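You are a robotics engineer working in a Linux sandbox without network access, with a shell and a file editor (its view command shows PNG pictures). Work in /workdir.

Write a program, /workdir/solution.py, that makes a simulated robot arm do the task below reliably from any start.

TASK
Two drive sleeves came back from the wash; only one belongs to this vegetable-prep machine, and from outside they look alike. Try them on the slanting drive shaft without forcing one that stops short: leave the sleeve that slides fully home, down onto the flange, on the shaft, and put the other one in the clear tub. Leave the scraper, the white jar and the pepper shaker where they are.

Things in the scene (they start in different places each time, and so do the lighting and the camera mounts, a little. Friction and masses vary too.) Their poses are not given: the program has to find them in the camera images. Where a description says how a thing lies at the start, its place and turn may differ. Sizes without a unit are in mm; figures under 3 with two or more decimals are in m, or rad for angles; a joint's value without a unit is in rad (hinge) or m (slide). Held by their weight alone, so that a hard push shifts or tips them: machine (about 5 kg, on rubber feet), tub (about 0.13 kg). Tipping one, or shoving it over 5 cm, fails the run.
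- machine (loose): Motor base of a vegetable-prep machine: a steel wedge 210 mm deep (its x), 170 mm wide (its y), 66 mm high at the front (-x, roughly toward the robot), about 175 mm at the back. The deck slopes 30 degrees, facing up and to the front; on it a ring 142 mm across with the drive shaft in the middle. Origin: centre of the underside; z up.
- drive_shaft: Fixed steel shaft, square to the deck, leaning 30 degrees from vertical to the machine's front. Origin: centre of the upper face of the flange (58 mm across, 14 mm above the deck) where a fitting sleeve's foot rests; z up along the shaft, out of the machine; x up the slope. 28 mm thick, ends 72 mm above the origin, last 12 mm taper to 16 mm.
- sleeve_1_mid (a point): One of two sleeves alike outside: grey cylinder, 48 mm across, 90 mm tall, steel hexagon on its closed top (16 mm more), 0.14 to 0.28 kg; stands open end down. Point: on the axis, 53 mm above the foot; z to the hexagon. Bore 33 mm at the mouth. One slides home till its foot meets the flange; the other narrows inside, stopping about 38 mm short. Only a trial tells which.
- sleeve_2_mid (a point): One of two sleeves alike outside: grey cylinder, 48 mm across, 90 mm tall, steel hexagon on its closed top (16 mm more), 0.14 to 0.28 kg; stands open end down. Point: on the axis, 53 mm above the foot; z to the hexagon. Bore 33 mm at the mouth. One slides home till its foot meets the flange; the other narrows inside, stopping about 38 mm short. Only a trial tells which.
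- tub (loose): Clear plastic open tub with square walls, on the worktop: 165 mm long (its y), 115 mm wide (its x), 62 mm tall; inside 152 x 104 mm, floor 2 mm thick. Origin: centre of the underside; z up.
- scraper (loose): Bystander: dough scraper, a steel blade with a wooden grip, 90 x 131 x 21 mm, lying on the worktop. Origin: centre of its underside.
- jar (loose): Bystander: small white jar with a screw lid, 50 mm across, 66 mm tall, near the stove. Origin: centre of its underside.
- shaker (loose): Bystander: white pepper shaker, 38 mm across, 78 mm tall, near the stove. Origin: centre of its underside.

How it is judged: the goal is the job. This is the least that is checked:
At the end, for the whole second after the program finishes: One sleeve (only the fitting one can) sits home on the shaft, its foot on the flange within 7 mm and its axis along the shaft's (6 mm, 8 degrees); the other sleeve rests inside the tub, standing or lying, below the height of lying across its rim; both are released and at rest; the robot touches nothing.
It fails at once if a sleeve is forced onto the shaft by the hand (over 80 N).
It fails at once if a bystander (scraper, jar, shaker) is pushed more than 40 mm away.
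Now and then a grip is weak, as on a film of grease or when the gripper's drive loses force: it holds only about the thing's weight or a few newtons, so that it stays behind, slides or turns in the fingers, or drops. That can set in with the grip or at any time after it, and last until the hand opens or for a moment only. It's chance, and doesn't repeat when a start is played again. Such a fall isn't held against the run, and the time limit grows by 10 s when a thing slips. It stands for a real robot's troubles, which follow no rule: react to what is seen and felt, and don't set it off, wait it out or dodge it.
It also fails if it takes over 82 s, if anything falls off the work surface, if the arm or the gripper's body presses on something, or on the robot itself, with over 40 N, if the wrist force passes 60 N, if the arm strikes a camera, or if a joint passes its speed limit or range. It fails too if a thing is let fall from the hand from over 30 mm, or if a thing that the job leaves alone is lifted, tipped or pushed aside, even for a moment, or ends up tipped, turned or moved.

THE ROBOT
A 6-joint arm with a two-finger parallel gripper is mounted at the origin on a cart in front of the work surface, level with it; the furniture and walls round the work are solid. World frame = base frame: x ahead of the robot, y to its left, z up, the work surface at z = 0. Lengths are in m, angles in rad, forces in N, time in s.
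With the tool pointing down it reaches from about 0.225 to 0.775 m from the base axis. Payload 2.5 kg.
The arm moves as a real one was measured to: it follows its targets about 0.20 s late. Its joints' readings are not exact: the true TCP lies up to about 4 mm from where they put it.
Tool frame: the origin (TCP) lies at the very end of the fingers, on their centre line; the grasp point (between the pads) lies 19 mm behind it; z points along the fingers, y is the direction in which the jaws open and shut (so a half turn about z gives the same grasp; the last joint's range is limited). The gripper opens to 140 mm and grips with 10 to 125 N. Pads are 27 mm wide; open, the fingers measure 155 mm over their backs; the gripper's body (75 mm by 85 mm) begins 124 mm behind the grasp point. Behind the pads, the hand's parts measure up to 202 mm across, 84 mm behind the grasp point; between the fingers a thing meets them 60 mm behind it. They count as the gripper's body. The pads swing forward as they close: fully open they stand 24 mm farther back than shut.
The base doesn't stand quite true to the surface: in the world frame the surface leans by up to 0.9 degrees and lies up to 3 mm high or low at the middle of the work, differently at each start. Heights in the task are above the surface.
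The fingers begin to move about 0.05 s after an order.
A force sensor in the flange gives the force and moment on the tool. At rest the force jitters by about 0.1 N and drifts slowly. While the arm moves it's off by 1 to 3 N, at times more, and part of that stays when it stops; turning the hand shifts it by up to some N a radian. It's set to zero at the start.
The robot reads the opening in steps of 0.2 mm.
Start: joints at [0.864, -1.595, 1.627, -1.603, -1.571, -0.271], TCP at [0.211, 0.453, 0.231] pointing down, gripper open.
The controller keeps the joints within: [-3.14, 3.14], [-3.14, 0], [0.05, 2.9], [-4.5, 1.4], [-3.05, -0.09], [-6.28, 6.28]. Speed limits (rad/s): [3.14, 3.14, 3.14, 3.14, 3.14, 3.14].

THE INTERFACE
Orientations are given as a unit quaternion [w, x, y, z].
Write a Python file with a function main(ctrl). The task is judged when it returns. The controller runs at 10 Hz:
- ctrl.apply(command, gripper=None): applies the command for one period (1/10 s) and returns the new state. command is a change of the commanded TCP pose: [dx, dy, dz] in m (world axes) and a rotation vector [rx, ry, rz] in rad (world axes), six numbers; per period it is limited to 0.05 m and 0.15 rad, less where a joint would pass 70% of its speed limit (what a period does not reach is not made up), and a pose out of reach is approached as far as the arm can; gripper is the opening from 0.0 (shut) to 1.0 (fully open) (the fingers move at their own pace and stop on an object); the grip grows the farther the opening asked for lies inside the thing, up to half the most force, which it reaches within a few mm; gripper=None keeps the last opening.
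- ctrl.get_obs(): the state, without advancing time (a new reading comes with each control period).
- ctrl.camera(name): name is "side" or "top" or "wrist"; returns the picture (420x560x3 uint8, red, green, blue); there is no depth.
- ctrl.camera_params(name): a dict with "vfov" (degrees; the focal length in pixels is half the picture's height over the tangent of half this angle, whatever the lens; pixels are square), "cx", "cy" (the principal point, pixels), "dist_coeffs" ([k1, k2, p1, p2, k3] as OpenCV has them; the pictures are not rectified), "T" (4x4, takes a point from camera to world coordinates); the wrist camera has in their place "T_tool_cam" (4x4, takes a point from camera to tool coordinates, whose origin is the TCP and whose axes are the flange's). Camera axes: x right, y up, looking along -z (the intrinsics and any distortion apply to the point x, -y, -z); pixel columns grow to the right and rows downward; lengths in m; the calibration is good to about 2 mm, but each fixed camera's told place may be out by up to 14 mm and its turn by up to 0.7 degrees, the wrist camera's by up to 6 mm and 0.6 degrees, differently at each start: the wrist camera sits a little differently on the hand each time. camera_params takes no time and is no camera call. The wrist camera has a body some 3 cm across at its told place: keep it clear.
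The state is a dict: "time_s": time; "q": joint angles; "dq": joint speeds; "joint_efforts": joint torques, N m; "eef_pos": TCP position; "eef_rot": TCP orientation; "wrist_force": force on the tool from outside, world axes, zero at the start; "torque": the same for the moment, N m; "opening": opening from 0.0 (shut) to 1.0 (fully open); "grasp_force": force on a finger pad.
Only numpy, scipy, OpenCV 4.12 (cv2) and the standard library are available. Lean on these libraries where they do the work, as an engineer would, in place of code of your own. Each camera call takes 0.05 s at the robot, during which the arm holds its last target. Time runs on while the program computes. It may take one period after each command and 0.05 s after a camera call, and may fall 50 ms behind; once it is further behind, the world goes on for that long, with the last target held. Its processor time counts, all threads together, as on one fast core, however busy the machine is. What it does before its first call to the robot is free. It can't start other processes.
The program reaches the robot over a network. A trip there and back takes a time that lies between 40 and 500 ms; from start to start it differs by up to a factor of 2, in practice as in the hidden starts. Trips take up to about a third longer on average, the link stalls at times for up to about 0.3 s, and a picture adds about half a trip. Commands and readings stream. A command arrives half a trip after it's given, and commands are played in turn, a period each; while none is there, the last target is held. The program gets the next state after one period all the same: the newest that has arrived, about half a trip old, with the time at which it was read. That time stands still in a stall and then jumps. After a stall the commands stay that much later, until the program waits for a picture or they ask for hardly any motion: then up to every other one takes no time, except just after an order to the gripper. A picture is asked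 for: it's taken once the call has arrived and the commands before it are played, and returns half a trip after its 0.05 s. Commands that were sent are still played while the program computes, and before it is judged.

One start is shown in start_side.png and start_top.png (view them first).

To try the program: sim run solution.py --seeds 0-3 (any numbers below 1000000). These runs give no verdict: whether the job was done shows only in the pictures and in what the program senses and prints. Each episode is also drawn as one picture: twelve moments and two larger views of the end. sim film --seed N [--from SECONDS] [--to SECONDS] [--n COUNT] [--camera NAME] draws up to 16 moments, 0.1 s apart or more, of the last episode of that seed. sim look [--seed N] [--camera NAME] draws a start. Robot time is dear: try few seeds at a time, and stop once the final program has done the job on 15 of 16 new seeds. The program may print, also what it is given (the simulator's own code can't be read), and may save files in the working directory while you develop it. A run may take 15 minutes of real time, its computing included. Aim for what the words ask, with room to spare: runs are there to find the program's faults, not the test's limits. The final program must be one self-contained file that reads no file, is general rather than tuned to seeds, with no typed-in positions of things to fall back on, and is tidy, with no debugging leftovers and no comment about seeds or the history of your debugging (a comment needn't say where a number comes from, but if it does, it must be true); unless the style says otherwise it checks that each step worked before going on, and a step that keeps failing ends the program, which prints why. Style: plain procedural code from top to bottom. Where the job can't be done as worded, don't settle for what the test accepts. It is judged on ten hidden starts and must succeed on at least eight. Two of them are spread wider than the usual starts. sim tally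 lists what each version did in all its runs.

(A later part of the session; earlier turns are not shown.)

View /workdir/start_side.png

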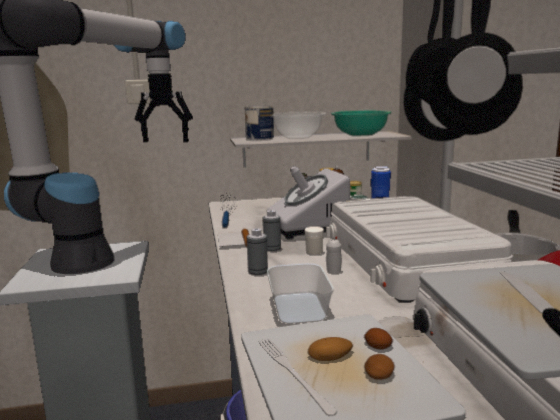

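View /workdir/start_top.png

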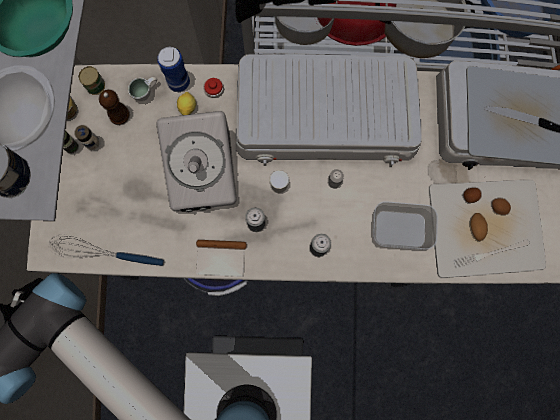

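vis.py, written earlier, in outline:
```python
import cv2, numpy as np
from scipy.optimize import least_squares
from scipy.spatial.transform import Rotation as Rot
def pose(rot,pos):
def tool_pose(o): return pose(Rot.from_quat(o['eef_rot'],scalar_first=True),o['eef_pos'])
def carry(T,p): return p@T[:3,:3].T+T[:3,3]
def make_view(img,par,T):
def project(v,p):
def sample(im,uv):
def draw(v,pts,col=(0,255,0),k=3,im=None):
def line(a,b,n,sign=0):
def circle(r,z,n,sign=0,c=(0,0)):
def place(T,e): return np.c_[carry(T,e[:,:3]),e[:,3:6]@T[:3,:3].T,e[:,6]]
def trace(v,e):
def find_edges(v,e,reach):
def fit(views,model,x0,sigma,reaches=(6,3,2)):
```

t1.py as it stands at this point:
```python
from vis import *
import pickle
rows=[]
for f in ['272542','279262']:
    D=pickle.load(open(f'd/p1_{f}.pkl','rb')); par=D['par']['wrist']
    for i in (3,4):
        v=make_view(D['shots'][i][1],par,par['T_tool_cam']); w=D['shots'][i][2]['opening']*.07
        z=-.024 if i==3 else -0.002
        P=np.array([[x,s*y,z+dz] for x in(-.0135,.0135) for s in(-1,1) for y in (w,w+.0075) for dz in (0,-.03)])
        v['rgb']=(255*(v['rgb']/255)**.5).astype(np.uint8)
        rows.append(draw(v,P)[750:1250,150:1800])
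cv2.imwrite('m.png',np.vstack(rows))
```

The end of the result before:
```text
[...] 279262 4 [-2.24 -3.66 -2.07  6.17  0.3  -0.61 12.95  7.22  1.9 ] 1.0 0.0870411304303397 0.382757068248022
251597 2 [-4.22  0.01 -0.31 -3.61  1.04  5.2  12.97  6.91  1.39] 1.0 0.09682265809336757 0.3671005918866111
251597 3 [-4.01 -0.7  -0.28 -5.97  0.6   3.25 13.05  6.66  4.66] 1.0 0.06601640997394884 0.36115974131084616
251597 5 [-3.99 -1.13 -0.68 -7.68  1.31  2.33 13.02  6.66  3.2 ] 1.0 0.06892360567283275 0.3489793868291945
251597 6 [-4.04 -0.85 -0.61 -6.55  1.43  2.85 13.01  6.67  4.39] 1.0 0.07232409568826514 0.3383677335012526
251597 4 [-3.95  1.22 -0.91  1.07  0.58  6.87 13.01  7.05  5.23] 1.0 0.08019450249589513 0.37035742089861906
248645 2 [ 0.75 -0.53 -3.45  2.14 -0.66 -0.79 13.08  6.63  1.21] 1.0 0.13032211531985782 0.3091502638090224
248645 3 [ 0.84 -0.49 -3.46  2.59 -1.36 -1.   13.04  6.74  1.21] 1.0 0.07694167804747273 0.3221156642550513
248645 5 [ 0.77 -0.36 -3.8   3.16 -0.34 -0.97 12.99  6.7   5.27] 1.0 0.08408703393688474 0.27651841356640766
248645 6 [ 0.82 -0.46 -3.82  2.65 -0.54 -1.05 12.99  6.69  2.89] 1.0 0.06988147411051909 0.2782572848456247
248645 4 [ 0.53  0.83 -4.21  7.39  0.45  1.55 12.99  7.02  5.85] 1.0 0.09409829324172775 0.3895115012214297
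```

```bash
cd /workdir; cat >> vis.py <<'E'
def fingers(w,z,hw=.01305,th=.0067):
    E=[]
    for s in (1,-1):
        c=[(hw,s*(w+th),z-.03),(hw,s*(w+th),z),(hw,s*w,z),(-hw,s*w,z),(-hw,s*w,z-.03)]
        for a,b,n in zip(c,c[1:],(10,8,12,12)): E.append(line(a,b,n,s))
    return np.vstack(E)
def camfit(img,par,w=.07,z=-.024):
    T0=par['T_tool_cam']; v=make_view(img,par,T0); Tc=v['T']
    def M(x):
        D=pose(Rot.from_rotvec(x[3:6]),[0,0,0]); D[:3,3]=T0[:3,3]-D[:3,:3]@T0[:3,3]+x[:3]; return D
    e=fingers(w,z); uv,n=trace(v,e); lg=np.log(cv2.GaussianBlur(v['grey'],(0,0),1)+20)
    sh=np.mgrid[-24:25:1.5,-24:25:1.5].reshape(2,-1).T
    q=uv[None]+sh[:,None]
    sc=np.clip((sample(lg,q+2*n)-sample(lg,q-2*n))*e[:,6],-.4,.4).mean(1); d=sh[sc.argmax()]*.212/467
    x,f,m=fit([v],lambda x,v:place(M(x),e),np.r_[Tc[:3,:2]@d,0,0,0],[.004]*3+[.005]*3,(5,3,2))
    return np.linalg.inv(M(x))@T0
E
cat > t3.py <<'E'
from vis import *
import pickle
np.set_printoptions(precision=2,suppress=True,linewidth=200)
def shaft(x,dt=(0,0)): return pose(Rot.from_euler('ZYX',[x[3],-np.pi/6+dt[0],dt[1]]),x[:3])
def edges(g):
    E=[circle(.071,g[0],48),circle(g[1],g[0],48),circle(.029,0,24),circle(.008,.072,12),circle(.014,.060,16)]
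    for a in (0,2*np.pi/3,-2*np.pi/3): E.append(circle(g[4],g[3],10,1,(g[2]*np.cos(a),g[2]*np.sin(a))))
    return np.vstack(E)
ims=[]
for f in ['272542','279262','251597','248645']:
    D=pickle.load(open(f'd/p1_{f}.pkl','rb')); par=D['par']['wrist']
    Tc=camfit(D['shots'][3][1],par)
    V=[make_view(D['shots'][i][1],par,tool_pose(D['shots'][i][2])@Tc) for i in (3,4)]
    v=V[0]
    # dots
    dog=cv2.GaussianBlur(np.log(v['grey']+10),(0,0),4)-cv2.GaussianBlur(np.log(v['grey']+10),(0,0),2)
    best=(-1,)
    for yaw in np.radians(np.arange(-20,21,2)):
      for z in (.125,.135,.145):
        P=carry(shaft([0,0,z,yaw]),np.array([[.044*np.cos(a),.044*np.sin(a),-.011] for a in (0,2.094,-2.094)]))
        G=np.mgrid[.48:.66:.002,.1:.3:.002,0:1].reshape(3,-1).T
        s=sample(dog,project(v,G[:,None]+P)).min(1); k=s.argmax()
        if s[k]>best[0]: best=(s[k],np.r_[G[k,:2],z,yaw])
    print(best)
    g0=[-.004,.066,.044,-.011,.0033]
    for VV in ([V[0]],[V[1]],V):
        x,ff,m=fit(VV,lambda x,v:place(shaft(x,x[4:6]),edges(x[6:])),np.r_[best[1],0,0,g0],[.01,.01,.01,.05,.01,.01,.005,.003,.003,.004,.001],(6,4,3,2))
        print(x[:3]*1000,np.degrees(x[3:6]),x[6:]*1000,ff,m)
    u=project(V[1],x[:3]).astype(int)*4
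    ims.append(draw(V[1],place(shaft(x,x[4:6]),edges(x[6:]))[:,:3],k=4)[u[1]-400:u[1]+400,u[0]-400:u[0]+400])
cv2.imwrite('m.png',np.vstack([np.hstack(ims[:2]),np.hstack(ims[2:])]))
E
python3 t3.py
```

View /workdir/m.png

```text
(np.float32(0.4143253), array([0.57, 0.21, 0.14, 0.1 ]))
[574.47 214.3  136.71] [ 5.18 -0.53  0.52] [ 0.21 63.5  44.87 -7.22  3.32] 0.7471910112359551 0.22661172258295198
[573.82 213.95 138.7 ] [ 5.29 -0.59  0.59] [-2.49 63.95 44.68 -8.26  3.38] 0.8146067415730337 0.42710163440286786
[574.21 214.18 137.74] [ 5.23 -0.64  0.6 ] [-1.69 64.17 44.72 -7.33  3.35] 0.8426966292134831 0.3483102575407404
(np.float32(0.2787999), array([0.6 , 0.16, 0.14, 0.24]))
[601.02 161.86 129.88] [12.87  0.64  0.87] [-15.14  67.12  45.05  -8.55   3.61] 0.7359550561797753 0.36429029198682905
[600.61 161.28 130.87] [13.03  0.57  0.51] [-14.76  66.75  45.15 -10.32   3.57] 0.7584269662921348 0.36777615411616216
[600.85 161.64 130.41] [13.    0.53  0.76] [-13.24  66.57  45.    -8.64   3.59] 0.7387640449438202 0.410817509415923
(np.float32(0.38825142), array([ 0.52,  0.22,  0.14, -0.21]))
[523.51 224.86 135.79] [-11.87  -0.13   0.77] [ -3.61  66.03  45.11 -12.73   3.47] 0.9101123595505618 0.1983581590529932
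[523.46 224.45 135.49] [-12.01  -0.09   0.94] [ -3.22  66.08  45.09 -12.5    3.47] 0.8539325842696629 0.24218782003147743
[523.41 224.68 135.79] [-11.89  -0.17   0.7 ] [ -3.47  66.06  45.13 -12.72   3.49] 0.8707865168539326 0.25342872756014057
(np.float32(0.42143178), array([0.6 , 0.26, 0.14, 0.03]))
[604.05 258.53 133.03] [ 2.54 -1.1   0.31] [ -0.85  65.93  45.12 -10.53   3.42] 0.8876404494382022 0.23584348035368724
[603.81 258.14 132.94] [ 2.36 -1.1   0.27] [ -1.11  66.01  45.04 -10.47   3.52] 0.898876404494382 0.19631869166281002
[603.95 258.34 132.83] [ 2.46 -1.1   0.27] [ -1.08  66.01  45.09 -10.48   3.5 ] 0.8792134831460674 0.270235850947935
```

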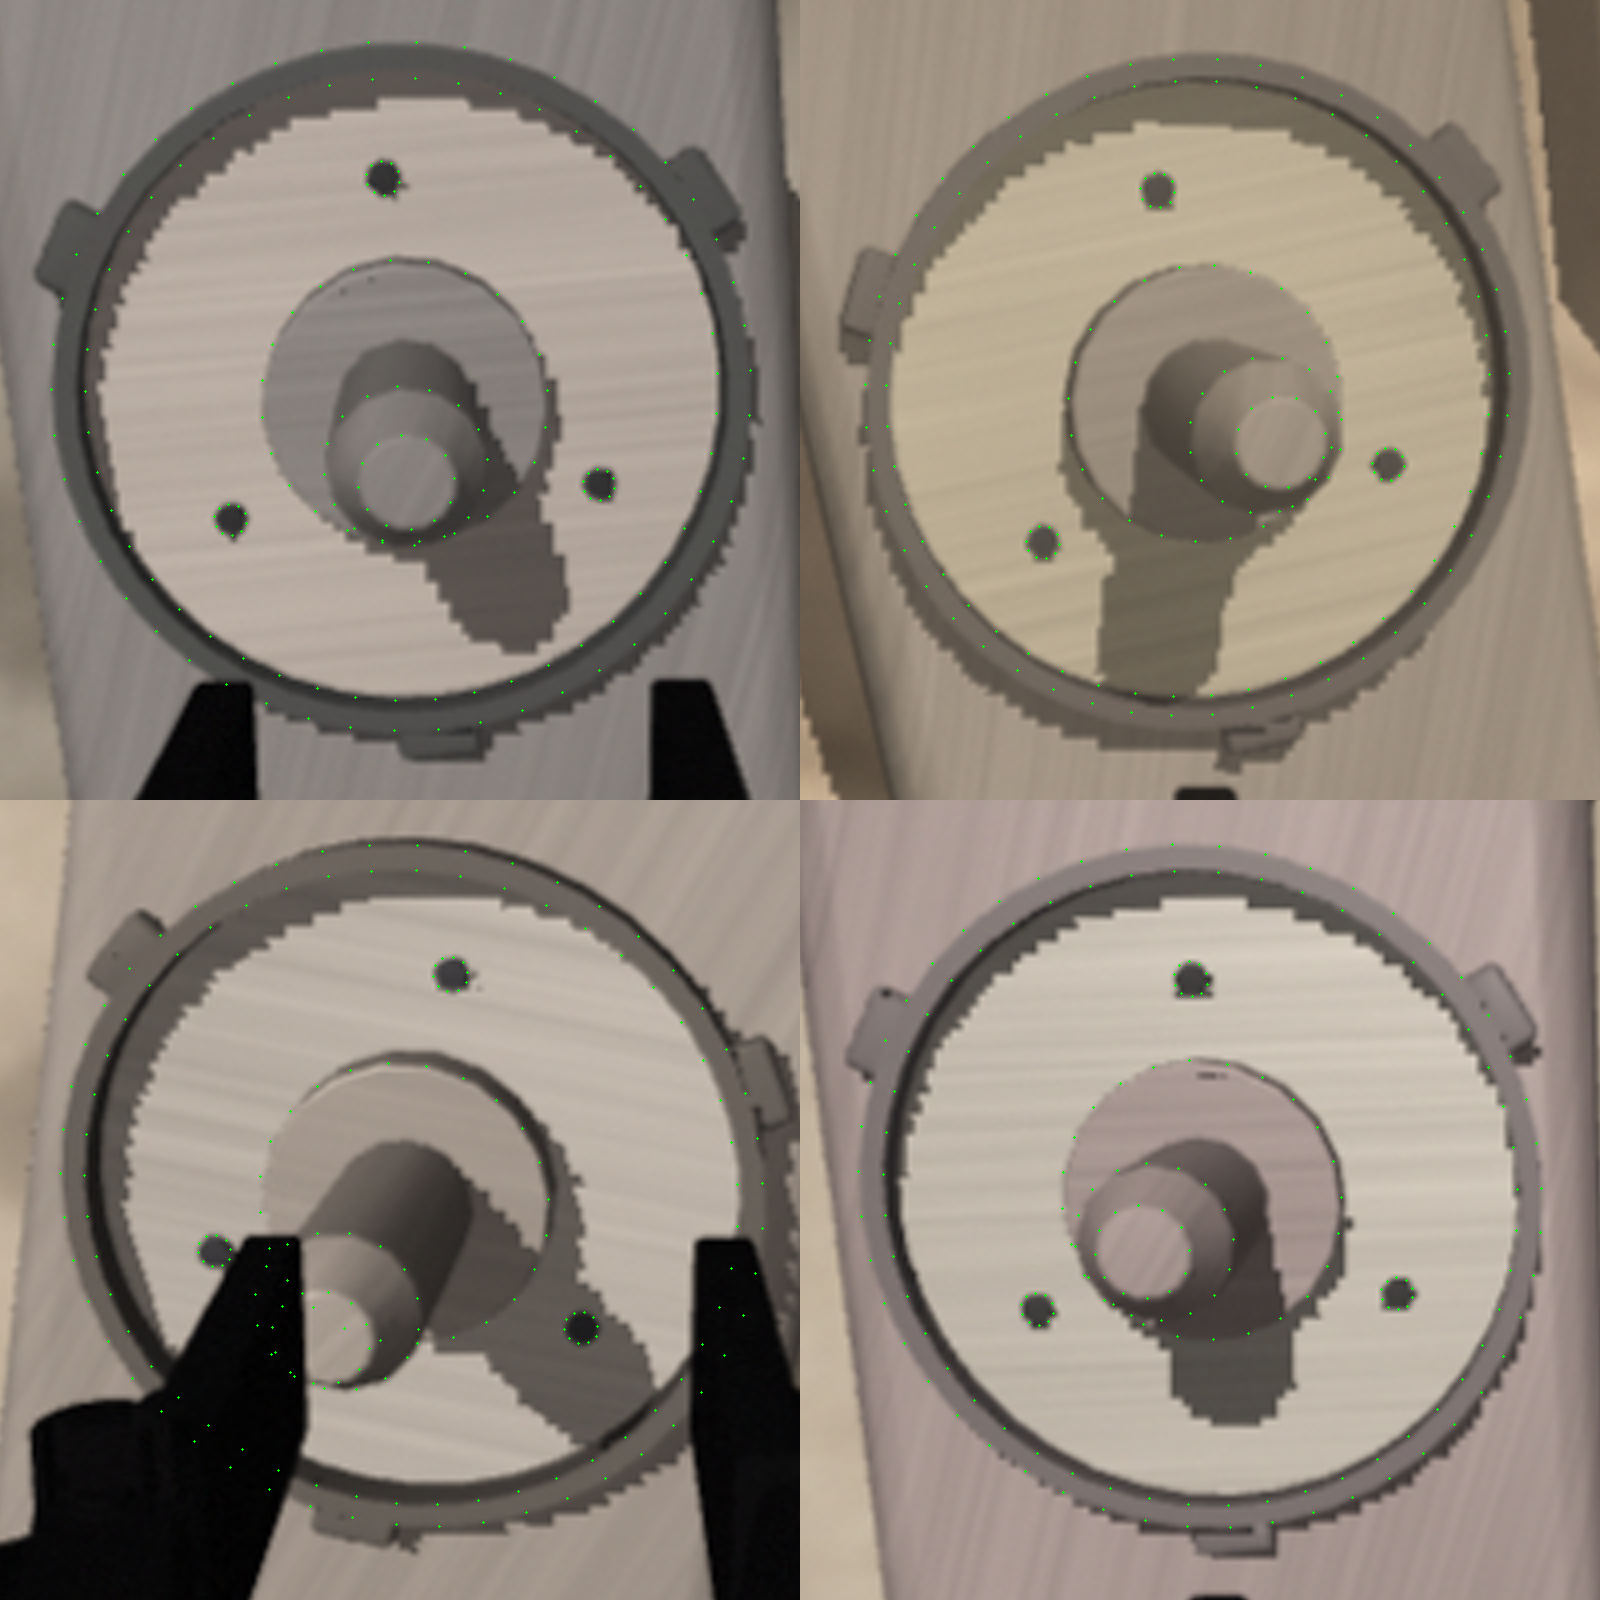

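```bash
cd /workdir; for s in $(seq 100 147); do sim look --seed $s --camera top; done | sed -n '1p;$p'
cat >> vis.py <<'E'
def rrect(hx,hy,r,z,n,sign):
    E=[]; c=[(hx,-hy+r),(hx,hy-r),(hx-r,hy),(-hx+r,hy),(-hx,hy-r),(-hx,-hy+r),(-hx+r,-hy),(hx-r,-hy)]
    for i in range(0,8,2): E.append(line((*c[i],z),(*c[i+1],z),n,sign))
    k=circle(r,z,16,sign)[[1,2,3,5,6,7,9,10,11,13,14,15]]; k[:,:2]+=np.sign(k[:,:2])*[hx-r,hy-r]
    return np.vstack(E+[k])
def flat(x): return pose(Rot.from_euler('z',x[3] if len(x)>3 else 0),x[:3])
def scan(v,e,box,step):
    if 'field' not in v:
        lg=np.log(cv2.GaussianBlur(v['grey'],(0,0),.8)+20)
        g=np.dstack([cv2.Sobel(lg,-1,1,0),cv2.Sobel(lg,-1,0,1)])/8
        v['field']=g/(np.linalg.norm(g,axis=2,keepdims=True)+.04)*v['valid'][...,None]
    G=np.mgrid[box[0]:box[1]:step,box[2]:box[3]:step].reshape(2,-1).T
    mid=pose(Rot.identity(),[*G.mean(0),0]); n=trace(v,place(mid,e))[1].astype(np.float32)
    P=v['K']@np.linalg.inv(v['T'])[:3]
    a=(e[:,:3]@P[:,:3].T+P[:,3]).astype(np.float32); b=(G@P[:,:2].T).astype(np.float32)
    w=a[:,2,None]+b[:,2]
    g=cv2.remap(v['field'],(a[:,0,None]+b[:,0])/w,(a[:,1,None]+b[:,1])/w,cv2.INTER_LINEAR)
    al=g[...,0]*n[:,:1]+g[...,1]*n[:,1:]; ac=g[...,1]*n[:,:1]-g[...,0]*n[:,1:]
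    return G,(np.where(e[:,6:]==0,abs(al),al*e[:,6:].astype(np.float32))-.5*abs(ac)).mean(0)
def search(v,e,z,box,step,yaws=(0,),count=1,apart=.045):
    S=[]
    for y in yaws: G,s=scan(v,place(flat([0,0,z,y]),e),box,step); S.append(s)
    S=np.array(S); s=S.max(0); out=[]
    for i in range(count):
        k=s.argmax(); out.append((s[k],np.r_[G[k],z,yaws[S[:,k].argmax()]])); s[np.linalg.norm(G-G[k],axis=1)<apart]=-1
    return out
E
cat > t4.py <<'E'
from vis import *
import pickle
np.set_printoptions(precision=2,suppress=True,linewidth=200)
tub=lambda g:np.vstack([rrect(g[0],g[1],g[2],.062,8,0),rrect(g[3],g[4],g[5],.002,8,-1)])
slv=lambda g:np.vstack([circle(g[0],.088,24,0),circle(g[1],.090,24,-1),circle(g[2],.106,12,1)])
ims=[]
for f in ['272542','279262','251597','248645']:
    D=pickle.load(open(f'd/p1_{f}.pkl','rb')); par=D['par']['wrist']
    Tc=camfit(D['shots'][3][1],par)
    V=[make_view(D['shots'][i][1],par,tool_pose(D['shots'][i][2])@Tc) for i in (5,6,7)]
    g0=[.056,.081,.028,.044,.066,.02]
    (s,x),=search(V[1],tub(g0),0,(.35,.65,-.5,-.1),.003,np.radians(np.arange(-30,31,4)))
    x,ff,m=fit(V,lambda x,v:place(flat(x),tub(x[4:])),np.r_[x,g0],[.01,.01,.003,.1]+[.005]*6,(6,4,3,2)); print('tub',s,x*1000,ff,m)
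    P=[place(flat(x),tub(x[4:]))]
    g0=[.024,.0195,.004]
    for s,x in search(V[0],slv(g0),0,(.33,.65,-.4,.1),.0015,count=3) if 0 else search(V[0],slv(g0),0,(.33,.65,-.3,.05),.002,count=3):
        x,ff,m=fit(V,lambda x,v:place(flat(x[:3]),slv(x[3:])),np.r_[x[:3],g0],[.01,.01,.005]+[.002]*3,(4,3,2)); print('slv',s,x*1000,ff,m)
        P.append(place(flat(x[:3]),slv(x[3:])))
    ims.append(draw(V[1],np.vstack(P)[:,:3],k=2)[50:750,100:1000])
cv2.imwrite('m.png',np.vstack([np.hstack(ims[:2]),np.hstack(ims[2:])]))
E
python3 t4.py
```

View /workdir/m.png

```text
picture: /workdir/pics/look_33.png
picture: /workdir/pics/look_80.png
tub 0.66182846 [ 542.69 -266.85    0.21 -166.12   55.36   80.21   28.51   44.35   65.68   20.71] 0.9507575757575758 0.3099571683635973
slv 0.6415743 [ 393.04 -179.94    1.27   23.84   18.79    3.77] 0.7611111111111111 0.39210429089868126
slv 0.52367 [426.61 -94.42   3.86  23.59  18.63   3.92] 0.8777777777777778 0.4145837405611067
slv 0.32075146 [ 588.14 -100.21  -23.46   23.77   23.65    4.  ] 0.7333333333333333 0.42740487835676916
tub 0.6394884 [ 507.36 -383.08   -0.93 -181.01   56.02   85.26   35.59   44.39   65.68   20.93] 0.7159090909090909 0.3755611096479887
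slv 0.6187947 [485.18 -11.19   1.91  23.6   18.7    3.85] 0.7833333333333333 0.34084440850656467
slv 0.5703874 [ 556.96 -196.13    0.7    23.52   18.64    3.95] 0.9333333333333333 0.3273511553113526
slv 0.29635197 [582.04 -93.8  -28.05  23.81  23.69  17.19] 0.7944444444444444 0.3145877489839841
tub 0.6537229 [ 538.65 -291.88   -3.5   231.4    55.61   80.25   29.18   44.23   65.55   20.47] 0.8901515151515151 0.31753760533900377
slv 0.56400603 [569.91 -88.29   1.21  23.32  18.48   3.72] 0.8055555555555556 0.4897359540223705
slv 0.39084095 [540.15  30.94 -23.13  23.77  23.57   4.  ] 0.45555555555555555 0.4007264686531098
slv 0.2750717 [ 414.8  -248.95   -7.67   23.62   21.4     3.06] 0.5777777777777777 0.7090380881073314
tub 0.6384587 [ 439.59 -341.04   -6.86 -105.32   56.06   81.38   30.62   44.13   66.43   21.41] 0.8333333333333334 0.5113904734974651
slv 0.41143364 [ 455.73 -136.76   -2.72   23.66   18.5     3.84] 0.9055555555555556 0.38626726651137083
slv 0.39340532 [ 544.55 -161.02    0.67   23.59   18.3     4.14] 0.7833333333333333 0.4412110275743155
slv 0.33133835 [ 610.65 -103.48  -27.63   24.03   23.77    4.  ] 0.6 0.3819171465134344
```

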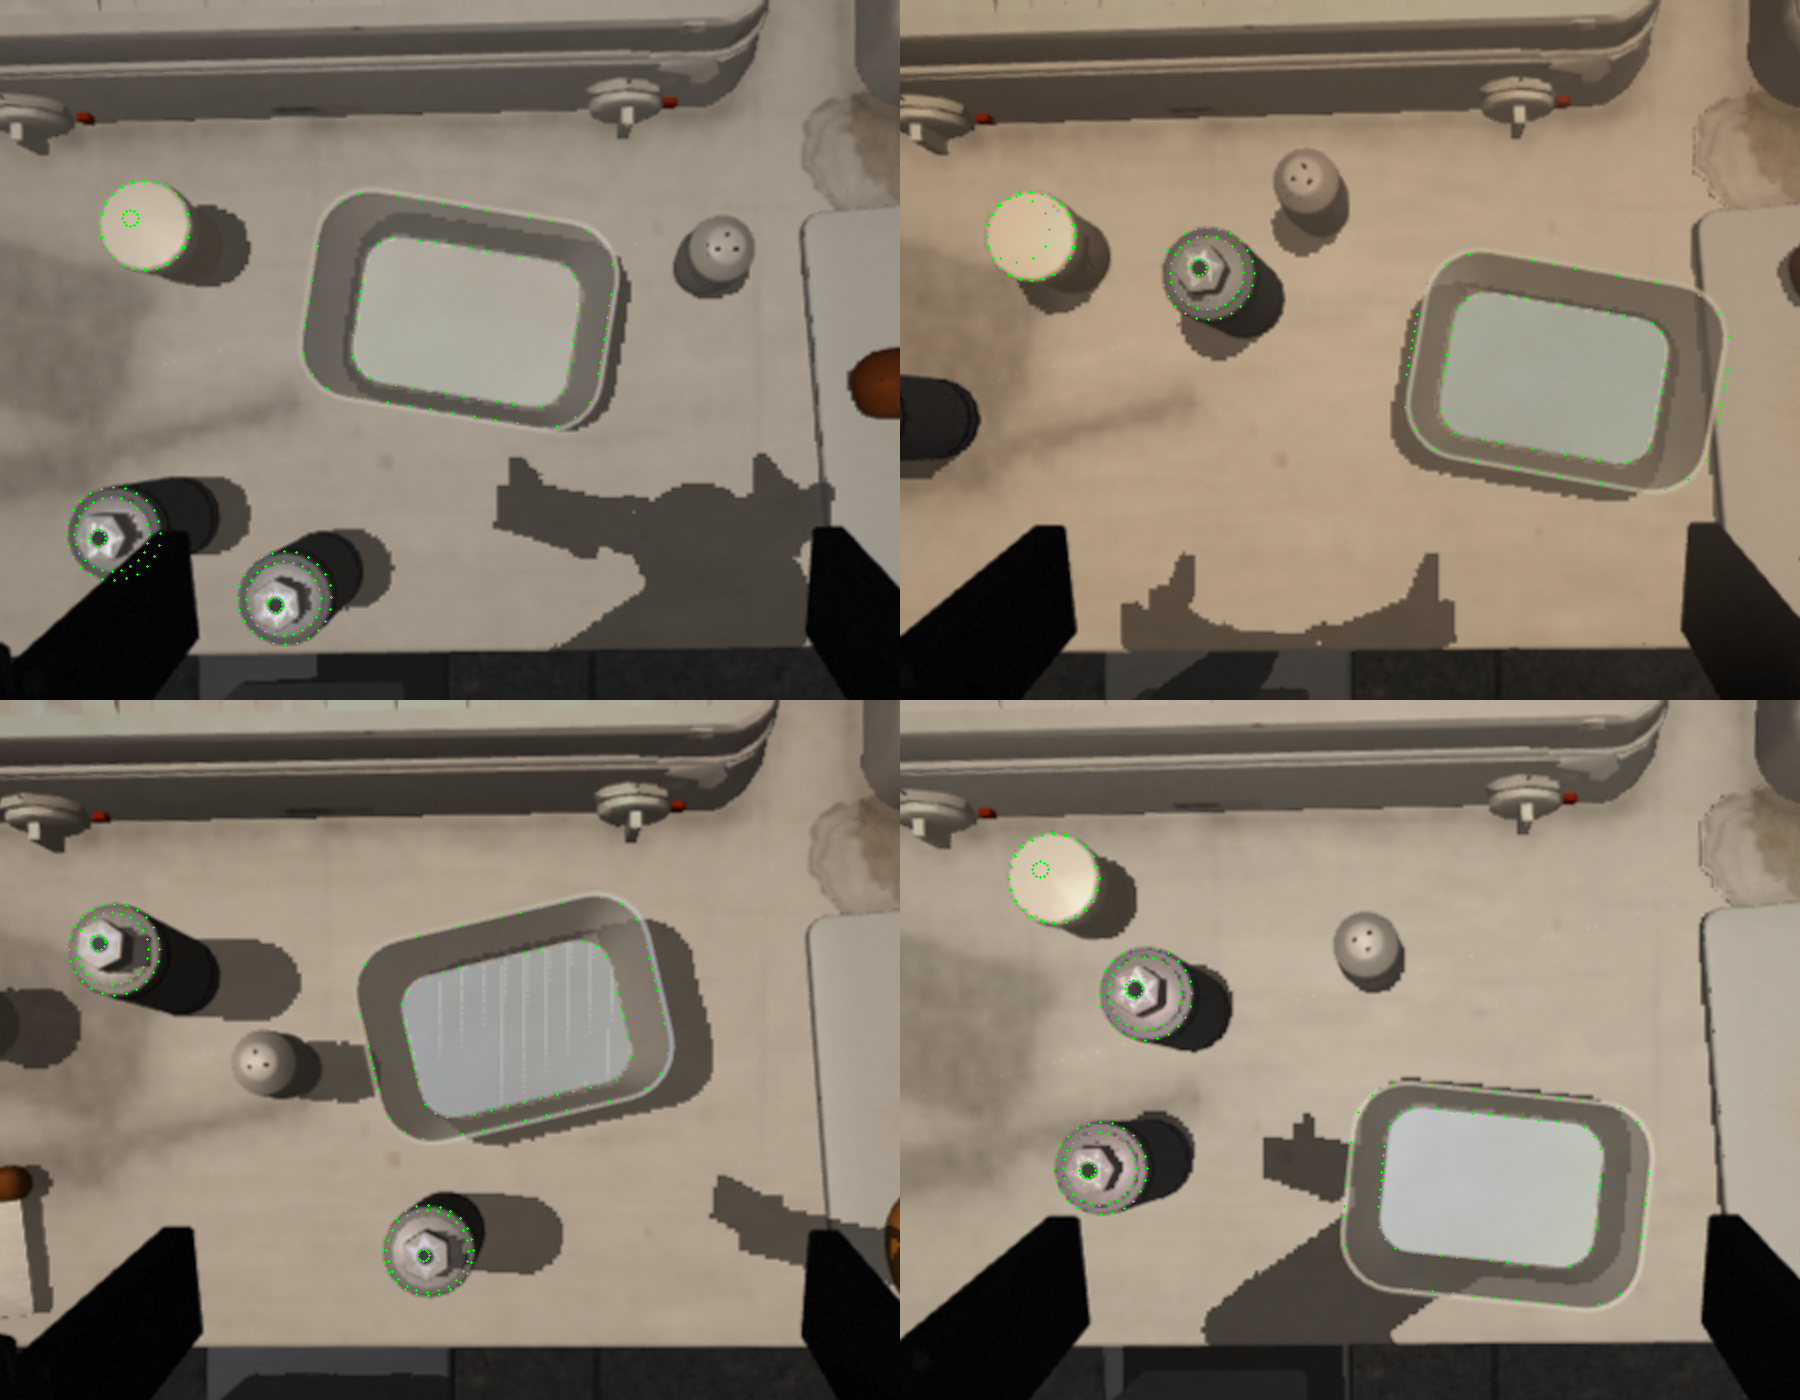

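```bash
cd /workdir; cat > t5.py <<'E'
from vis import *
import pickle,time
np.set_printoptions(precision=2,suppress=True,linewidth=200)
TUB=np.vstack([rrect(.0555,.0803,.0285,.062,5,1),rrect(.0443,.0657,.0207,.002,5,-1)])
SLV=np.vstack([circle(.025,.088,16,1),circle(.0186,.090,16,-1),circle(.0039,.106,10,1)])
JAR=circle(.024,.065,24,-1)
SHK=np.vstack([circle(.019,.062,20,1),circle(.015,.072,12,-1)])
RING=np.vstack([circle(.072,-.003,24,1),circle(.064,-.006,32,-1)]+[circle(.0035,-.0115,4,1,(.045*np.cos(a),.045*np.sin(a))) for a in (0,2.094,-2.094)])
RING=place(pose(Rot.from_euler('y',-30,degrees=True),[0,0,.134]),RING)
D=pickle.load(open(f'd/p1_272542.pkl','rb')); par=D['par']['top']
ims=[]
for i in range(33,81):
    v=make_view(cv2.imread(f'pics/look_{i}.png')[:,:,::-1].copy(),par,par['T'])
    t=time.process_time()
    m=search(v,RING,0,(.35,.8,-.1,.5),.004,np.radians([-24,-12,0,12,24]),2)
    tb=search(v,TUB,0,(.3,.72,-.6,.15),.006,np.radians(np.arange(-45,46,9)),2)
    s=search(v,SLV,0,(.28,.68,-.55,.2),.002,count=3,apart=.04)
    j=search(v,JAR,0,(.28,.7,-.55,.2),.003,count=4)
    k=search(v,SHK,0,(.28,.7,-.55,.2),.002,count=5,apart=.035)
    far=lambda L,O:[a for a in L if all(np.linalg.norm(a[1][:2]-b[1][:2])>.035 for b in O)]
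    j=far(j,s[:2]);k=far(k,s[:2]+j[:1])
    print(i,*[np.array([a[0] for a in L[:3]]) for L in (m,tb,s,j,k)],m[0][1],round(time.process_time()-t,2))
    im=v['rgb'][:,:,::-1].copy()
    for L,E,c in ((m[:1],RING,(0,255,0)),(tb[:1],TUB,(255,0,0)),(s[:2],SLV[:16],(0,0,255)),(j[:1],JAR,(0,255,255)),(k[:1],SHK[:20],(255,0,255))):
        for a in L: draw(v,place(flat(a[1]),E)[:,:3],c,1,im)
    ims.append(im[130:340,150:530])
for k in (0,1): cv2.imwrite(f'm{k}.png',np.vstack([np.hstack(ims[24*k+4*i:24*k+4*i+4]) for i in range(6)]))
E
python3 t5.py
```

View /workdir/m0.png

View /workdir/m1.png

```text
Traceback (most recent call last):
  File "/workdir/t5.py", line 17, in <module>
    s=search(v,SLV,0,(.28,.68,-.55,.2),.002,count=3,apart=.04)
  File "/workdir/vis.py", line 98, in search
    for y in yaws: G,s=scan(v,place(flat([0,0,z,y]),e),box,step); S.append(s)
                       ~~~~^^^^^^^^^^^^^^^^^^^^^^^^^^^^^^^^^^^^^
  File "/workdir/vis.py", line 93, in scan
    g=cv2.remap(v['field'],(a[:,0,None]+b[:,0])/w,(a[:,1,None]+b[:,1])/w,cv2.INTER_LINEAR)
cv2.error: OpenCV(4.12.0) /io/opencv/modules/imgproc/src/imgwarp.cpp:1713: error: (-215:Assertion failed) dst.cols < SHRT_MAX && dst.rows < SHRT_MAX && src.cols < SHRT_MAX && src.rows < SHRT_MAX in function 'remap'
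```

```text
The path /workdir/m0.png does not exist. Please provide a valid path.
```

```text
The path /workdir/m1.png does not exist. Please provide a valid path.
```

```bash
cd /workdir; python3 - <<'E'
s=open('vis.py').read()
s=s.replace("    G=np.mgrid[box[0]:box[1]:step,box[2]:box[3]:step].reshape(2,-1).T\n","    G=np.mgrid[box[0]:box[1]:step,box[2]:box[3]:step]; ny=G.shape[2]; G=G.reshape(2,-1).T\n")
s=s.replace("g=cv2.remap(v['field'],(a[:,0,None]+b[:,0])/w,(a[:,1,None]+b[:,1])/w,cv2.INTER_LINEAR)","g=cv2.remap(v['field'],((a[:,0,None]+b[:,0])/w).reshape(-1,ny),((a[:,1,None]+b[:,1])/w).reshape(-1,ny),cv2.INTER_LINEAR).reshape(len(e),-1,2)")
open('vis.py','w').write(s)
E
python3 t5.py
```

View /workdir/m0.png

View /workdir/m1.png

```text
33 [0.55 0.08] [0.37 0.16] [0.45 0.43 0.19] [0.48 0.29 0.28] [0.35 0.23 0.21] [ 0.61  0.26  0.   -0.21] 0.69
34 [0.6  0.08] [0.42 0.14] [0.47 0.43 0.22] [0.75 0.31 0.29] [0.35 0.29 0.22] [0.55 0.22 0.   0.  ] 0.53
35 [0.44 0.07] [0.4  0.21] [0.33 0.33 0.12] [0.62 0.37 0.3 ] [0.35 0.26 0.25] [0.55 0.24 0.   0.  ] 0.44
36 [0.66 0.1 ] [0.44 0.16] [0.52 0.45 0.25] [0.52 0.33 0.31] [0.39 0.38 0.3 ] [0.58 0.17 0.   0.21] 0.42
37 [0.56 0.1 ] [0.35 0.18] [0.39 0.37 0.2 ] [0.61 0.32 0.3 ] [0.38 0.27 0.22] [ 0.62  0.2   0.   -0.21] 0.4
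38 [0.62 0.09] [0.36 0.16] [0.38 0.35 0.21] [0.54 0.3  0.3 ] [0.38 0.27 0.22] [0.55 0.31 0.   0.  ] 0.45
39 [0.57 0.1 ] [0.46 0.14] [0.55 0.45 0.16] [0.8  0.34 0.34] [0.34 0.26 0.2 ] [0.59 0.3  0.   0.21] 0.42
40 [0.58 0.11] [0.5  0.15] [0.48 0.45 0.22] [0.42 0.34 0.33] [0.38 0.29 0.28] [0.62 0.15 0.   0.  ] 0.41
41 [0.65 0.07] [0.59 0.16] [0.41 0.38 0.2 ] [0.63 0.31 0.31] [0.4  0.26 0.21] [ 0.63  0.17  0.   -0.21] 0.38
42 [0.65 0.09] [0.51 0.16] [0.48 0.47 0.2 ] [0.73 0.32 0.32] [0.29 0.25 0.18] [0.54 0.28 0.   0.  ] 0.39
43 [0.51 0.09] [0.24 0.23] [0.37 0.19 0.15] [0.63 0.42 0.31] [0.2  0.19 0.16] [0.61 0.25 0.   0.  ] 0.36
44 [0.55 0.1 ] [0.3 0.2] [0.52 0.43 0.22] [0.68 0.34 0.31] [0.21 0.13 0.12] [0.56 0.24 0.   0.  ] 0.39
45 [0.63 0.07] [0.38 0.26] [0.44 0.44 0.18] [0.62 0.4  0.29] [0.26 0.23 0.21] [ 0.61  0.28  0.   -0.21] 0.39
46 [0.66 0.11] [0.46 0.18] [0.46 0.42 0.18] [0.63 0.33 0.33] [0.33 0.3  0.26] [0.61 0.17 0.   0.  ] 0.39
47 [0.58 0.14] [0.58 0.18] [0.46 0.39 0.21] [0.44 0.3  0.3 ] [0.29 0.28 0.22] [0.59 0.14 0.   0.  ] 0.43
48 [0.59 0.08] [0.51 0.21] [0.47 0.45 0.22] [0.47 0.34 0.28] [0.36 0.27 0.26] [0.6  0.18 0.   0.21] 0.39
49 [0.63 0.1 ] [0.42 0.11] [0.48 0.47 0.24] [0.45 0.29 0.28] [0.33 0.29 0.24] [0.59 0.18 0.   0.21] 0.37
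50 [0.63 0.09] [0.24 0.19] [0.35 0.35 0.18] [0.7  0.3  0.28] [0.33 0.19 0.17] [ 0.58  0.31  0.   -0.21] 0.37
51 [0.67 0.08] [0.49 0.18] [0.47 0.37 0.18] [0.62 0.3  0.28] [0.5  0.36 0.2 ] [ 0.54  0.31  0.   -0.21] 0.4
52 [0.58 0.07] [0.45 0.13] [0.47 0.4  0.18] [0.6  0.31 0.29] [0.37 0.29 0.2 ] [ 0.61  0.26  0.   -0.21] 0.42
53 [0.62 0.08] [0.42 0.19] [0.44 0.39 0.23] [0.41 0.31 0.31] [0.36 0.3  0.24] [0.59 0.26 0.   0.21] 0.4
54 [0.55 0.08] [0.41 0.18] [0.41 0.34 0.16] [0.64 0.36 0.28] [0.34 0.29 0.29] [0.56 0.26 0.   0.21] 0.43
55 [0.64 0.07] [0.43 0.14] [0.44 0.42 0.17] [0.62 0.31 0.28] [0.33 0.28 0.17] [0.53 0.24 0.   0.  ] 0.49
56 [0.5  0.09] [0.25 0.12] [0.35 0.18 0.16] [0.7  0.35 0.35] [0.35 0.21 0.18] [0.67 0.18 0.   0.  ] 0.51
57 [0.6  0.08] [0.49 0.19] [0.46 0.38 0.18] [0.61 0.36 0.32] [0.4  0.25 0.24] [0.59 0.28 0.   0.  ] 0.41
58 [0.57 0.09] [0.39 0.23] [0.48 0.43 0.24] [0.44 0.29 0.29] [0.33 0.29 0.2 ] [ 0.64  0.17  0.   -0.21] 0.41
59 [0.53 0.11] [0.56 0.12] [0.41 0.4  0.16] [0.65 0.3  0.3 ] [0.37 0.22 0.2 ] [0.62 0.28 0.   0.21] 0.41
60 [0.69 0.09] [0.54 0.16] [0.47 0.46 0.21] [0.61 0.32 0.29] [0.31 0.3  0.27] [0.64 0.16 0.   0.21] 0.41
61 [0.65 0.09] [0.37 0.19] [0.47 0.39 0.18] [0.69 0.3  0.29] [0.36 0.31 0.17] [ 0.63  0.3   0.   -0.21] 0.43
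62 [0.52 0.08] [0.46 0.18] [0.41 0.41 0.23] [0.55 0.34 0.31] [0.36 0.28 0.2 ] [0.6  0.17 0.   0.21] 0.5
63 [0.54 0.09] [0.43 0.19] [0.41 0.37 0.22] [0.76 0.31 0.29] [0.35 0.3  0.21] [0.59 0.2  0.   0.21] 0.41
64 [0.53 0.09] [0.36 0.15] [0.4  0.39 0.19] [0.5  0.33 0.31] [0.38 0.27 0.21] [ 0.61  0.22  0.   -0.21] 0.39
65 [0.62 0.08] [0.24 0.18] [0.47 0.43 0.24] [0.69 0.37 0.34] [0.33 0.26 0.21] [0.66 0.18 0.   0.21] 0.42
66 [0.57 0.12] [0.32 0.15] [0.55 0.5  0.21] [0.68 0.27 0.25] [0.34 0.18 0.18] [0.56 0.28 0.   0.  ] 0.42
67 [0.65 0.09] [0.31 0.2 ] [0.41 0.38 0.22] [0.55 0.3  0.27] [0.38 0.23 0.2 ] [0.57 0.22 0.   0.  ] 0.4
68 [0.5  0.07] [0.35 0.17] [0.35 0.33 0.17] [0.64 0.39 0.3 ] [0.38 0.21 0.2 ] [0.59 0.19 0.   0.21] 0.42
69 [0.64 0.08] [0.44 0.17] [0.44 0.43 0.25] [0.44 0.3  0.3 ] [0.36 0.35 0.23] [0.64 0.18 0.   0.  ] 0.49
70 [0.61 0.09] [0.41 0.17] [0.45 0.43 0.2 ] [0.6  0.3  0.28] [0.38 0.25 0.23] [0.57 0.27 0.   0.  ] 0.41
71 [0.61 0.11] [0.38 0.13] [0.4  0.37 0.21] [0.58 0.3  0.27] [0.37 0.31 0.2 ] [0.56 0.24 0.   0.21] 0.4
72 [0.59 0.14] [0.41 0.18] [0.44 0.34 0.19] [0.6  0.37 0.32] [0.4  0.35] [ 0.58  0.3   0.   -0.21] 0.39
73 [0.58 0.11] [0.39 0.21] [0.47 0.39 0.19] [0.67 0.36 0.3 ] [0.32 0.2  0.19] [ 0.6   0.32  0.   -0.21] 0.36
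74 [0.57 0.07] [0.34 0.18] [0.49 0.41 0.17] [0.68 0.33 0.32] [0.34 0.21 0.21] [0.55 0.32 0.   0.  ] 0.48
75 [0.64 0.06] [0.61 0.17] [0.5  0.42 0.23] [0.47 0.31 0.3 ] [0.34 0.33 0.19] [0.59 0.2  0.   0.21] 0.44
76 [0.59 0.12] [0.51 0.15] [0.53 0.52 0.25] [0.64 0.31 0.31] [0.43 0.18] [0.63 0.18 0.   0.  ] 0.46
77 [0.48 0.09] [0.47 0.24] [0.35 0.34 0.19] [0.53 0.3  0.29] [0.37 0.31 0.22] [0.56 0.26 0.   0.21] 0.51
78 [0.67 0.1 ] [0.42 0.17] [0.51 0.5  0.2 ] [0.48 0.3  0.29] [0.37 0.28 0.25] [0.65 0.27 0.   0.  ] 0.56
79 [0.31 0.08] [0.37 0.21] [0.35 0.29 0.19] [0.57 0.32 0.31] [0.35 0.28 0.25] [ 0.57  0.21  0.   -0.21] 0.58
80 [0.68 0.08] [0.42 0.14] [0.44 0.39 0.18] [0.55 0.35 0.33] [0.37 0.27 0.22] [0.55 0.28 0.   0.21] 0.56
```

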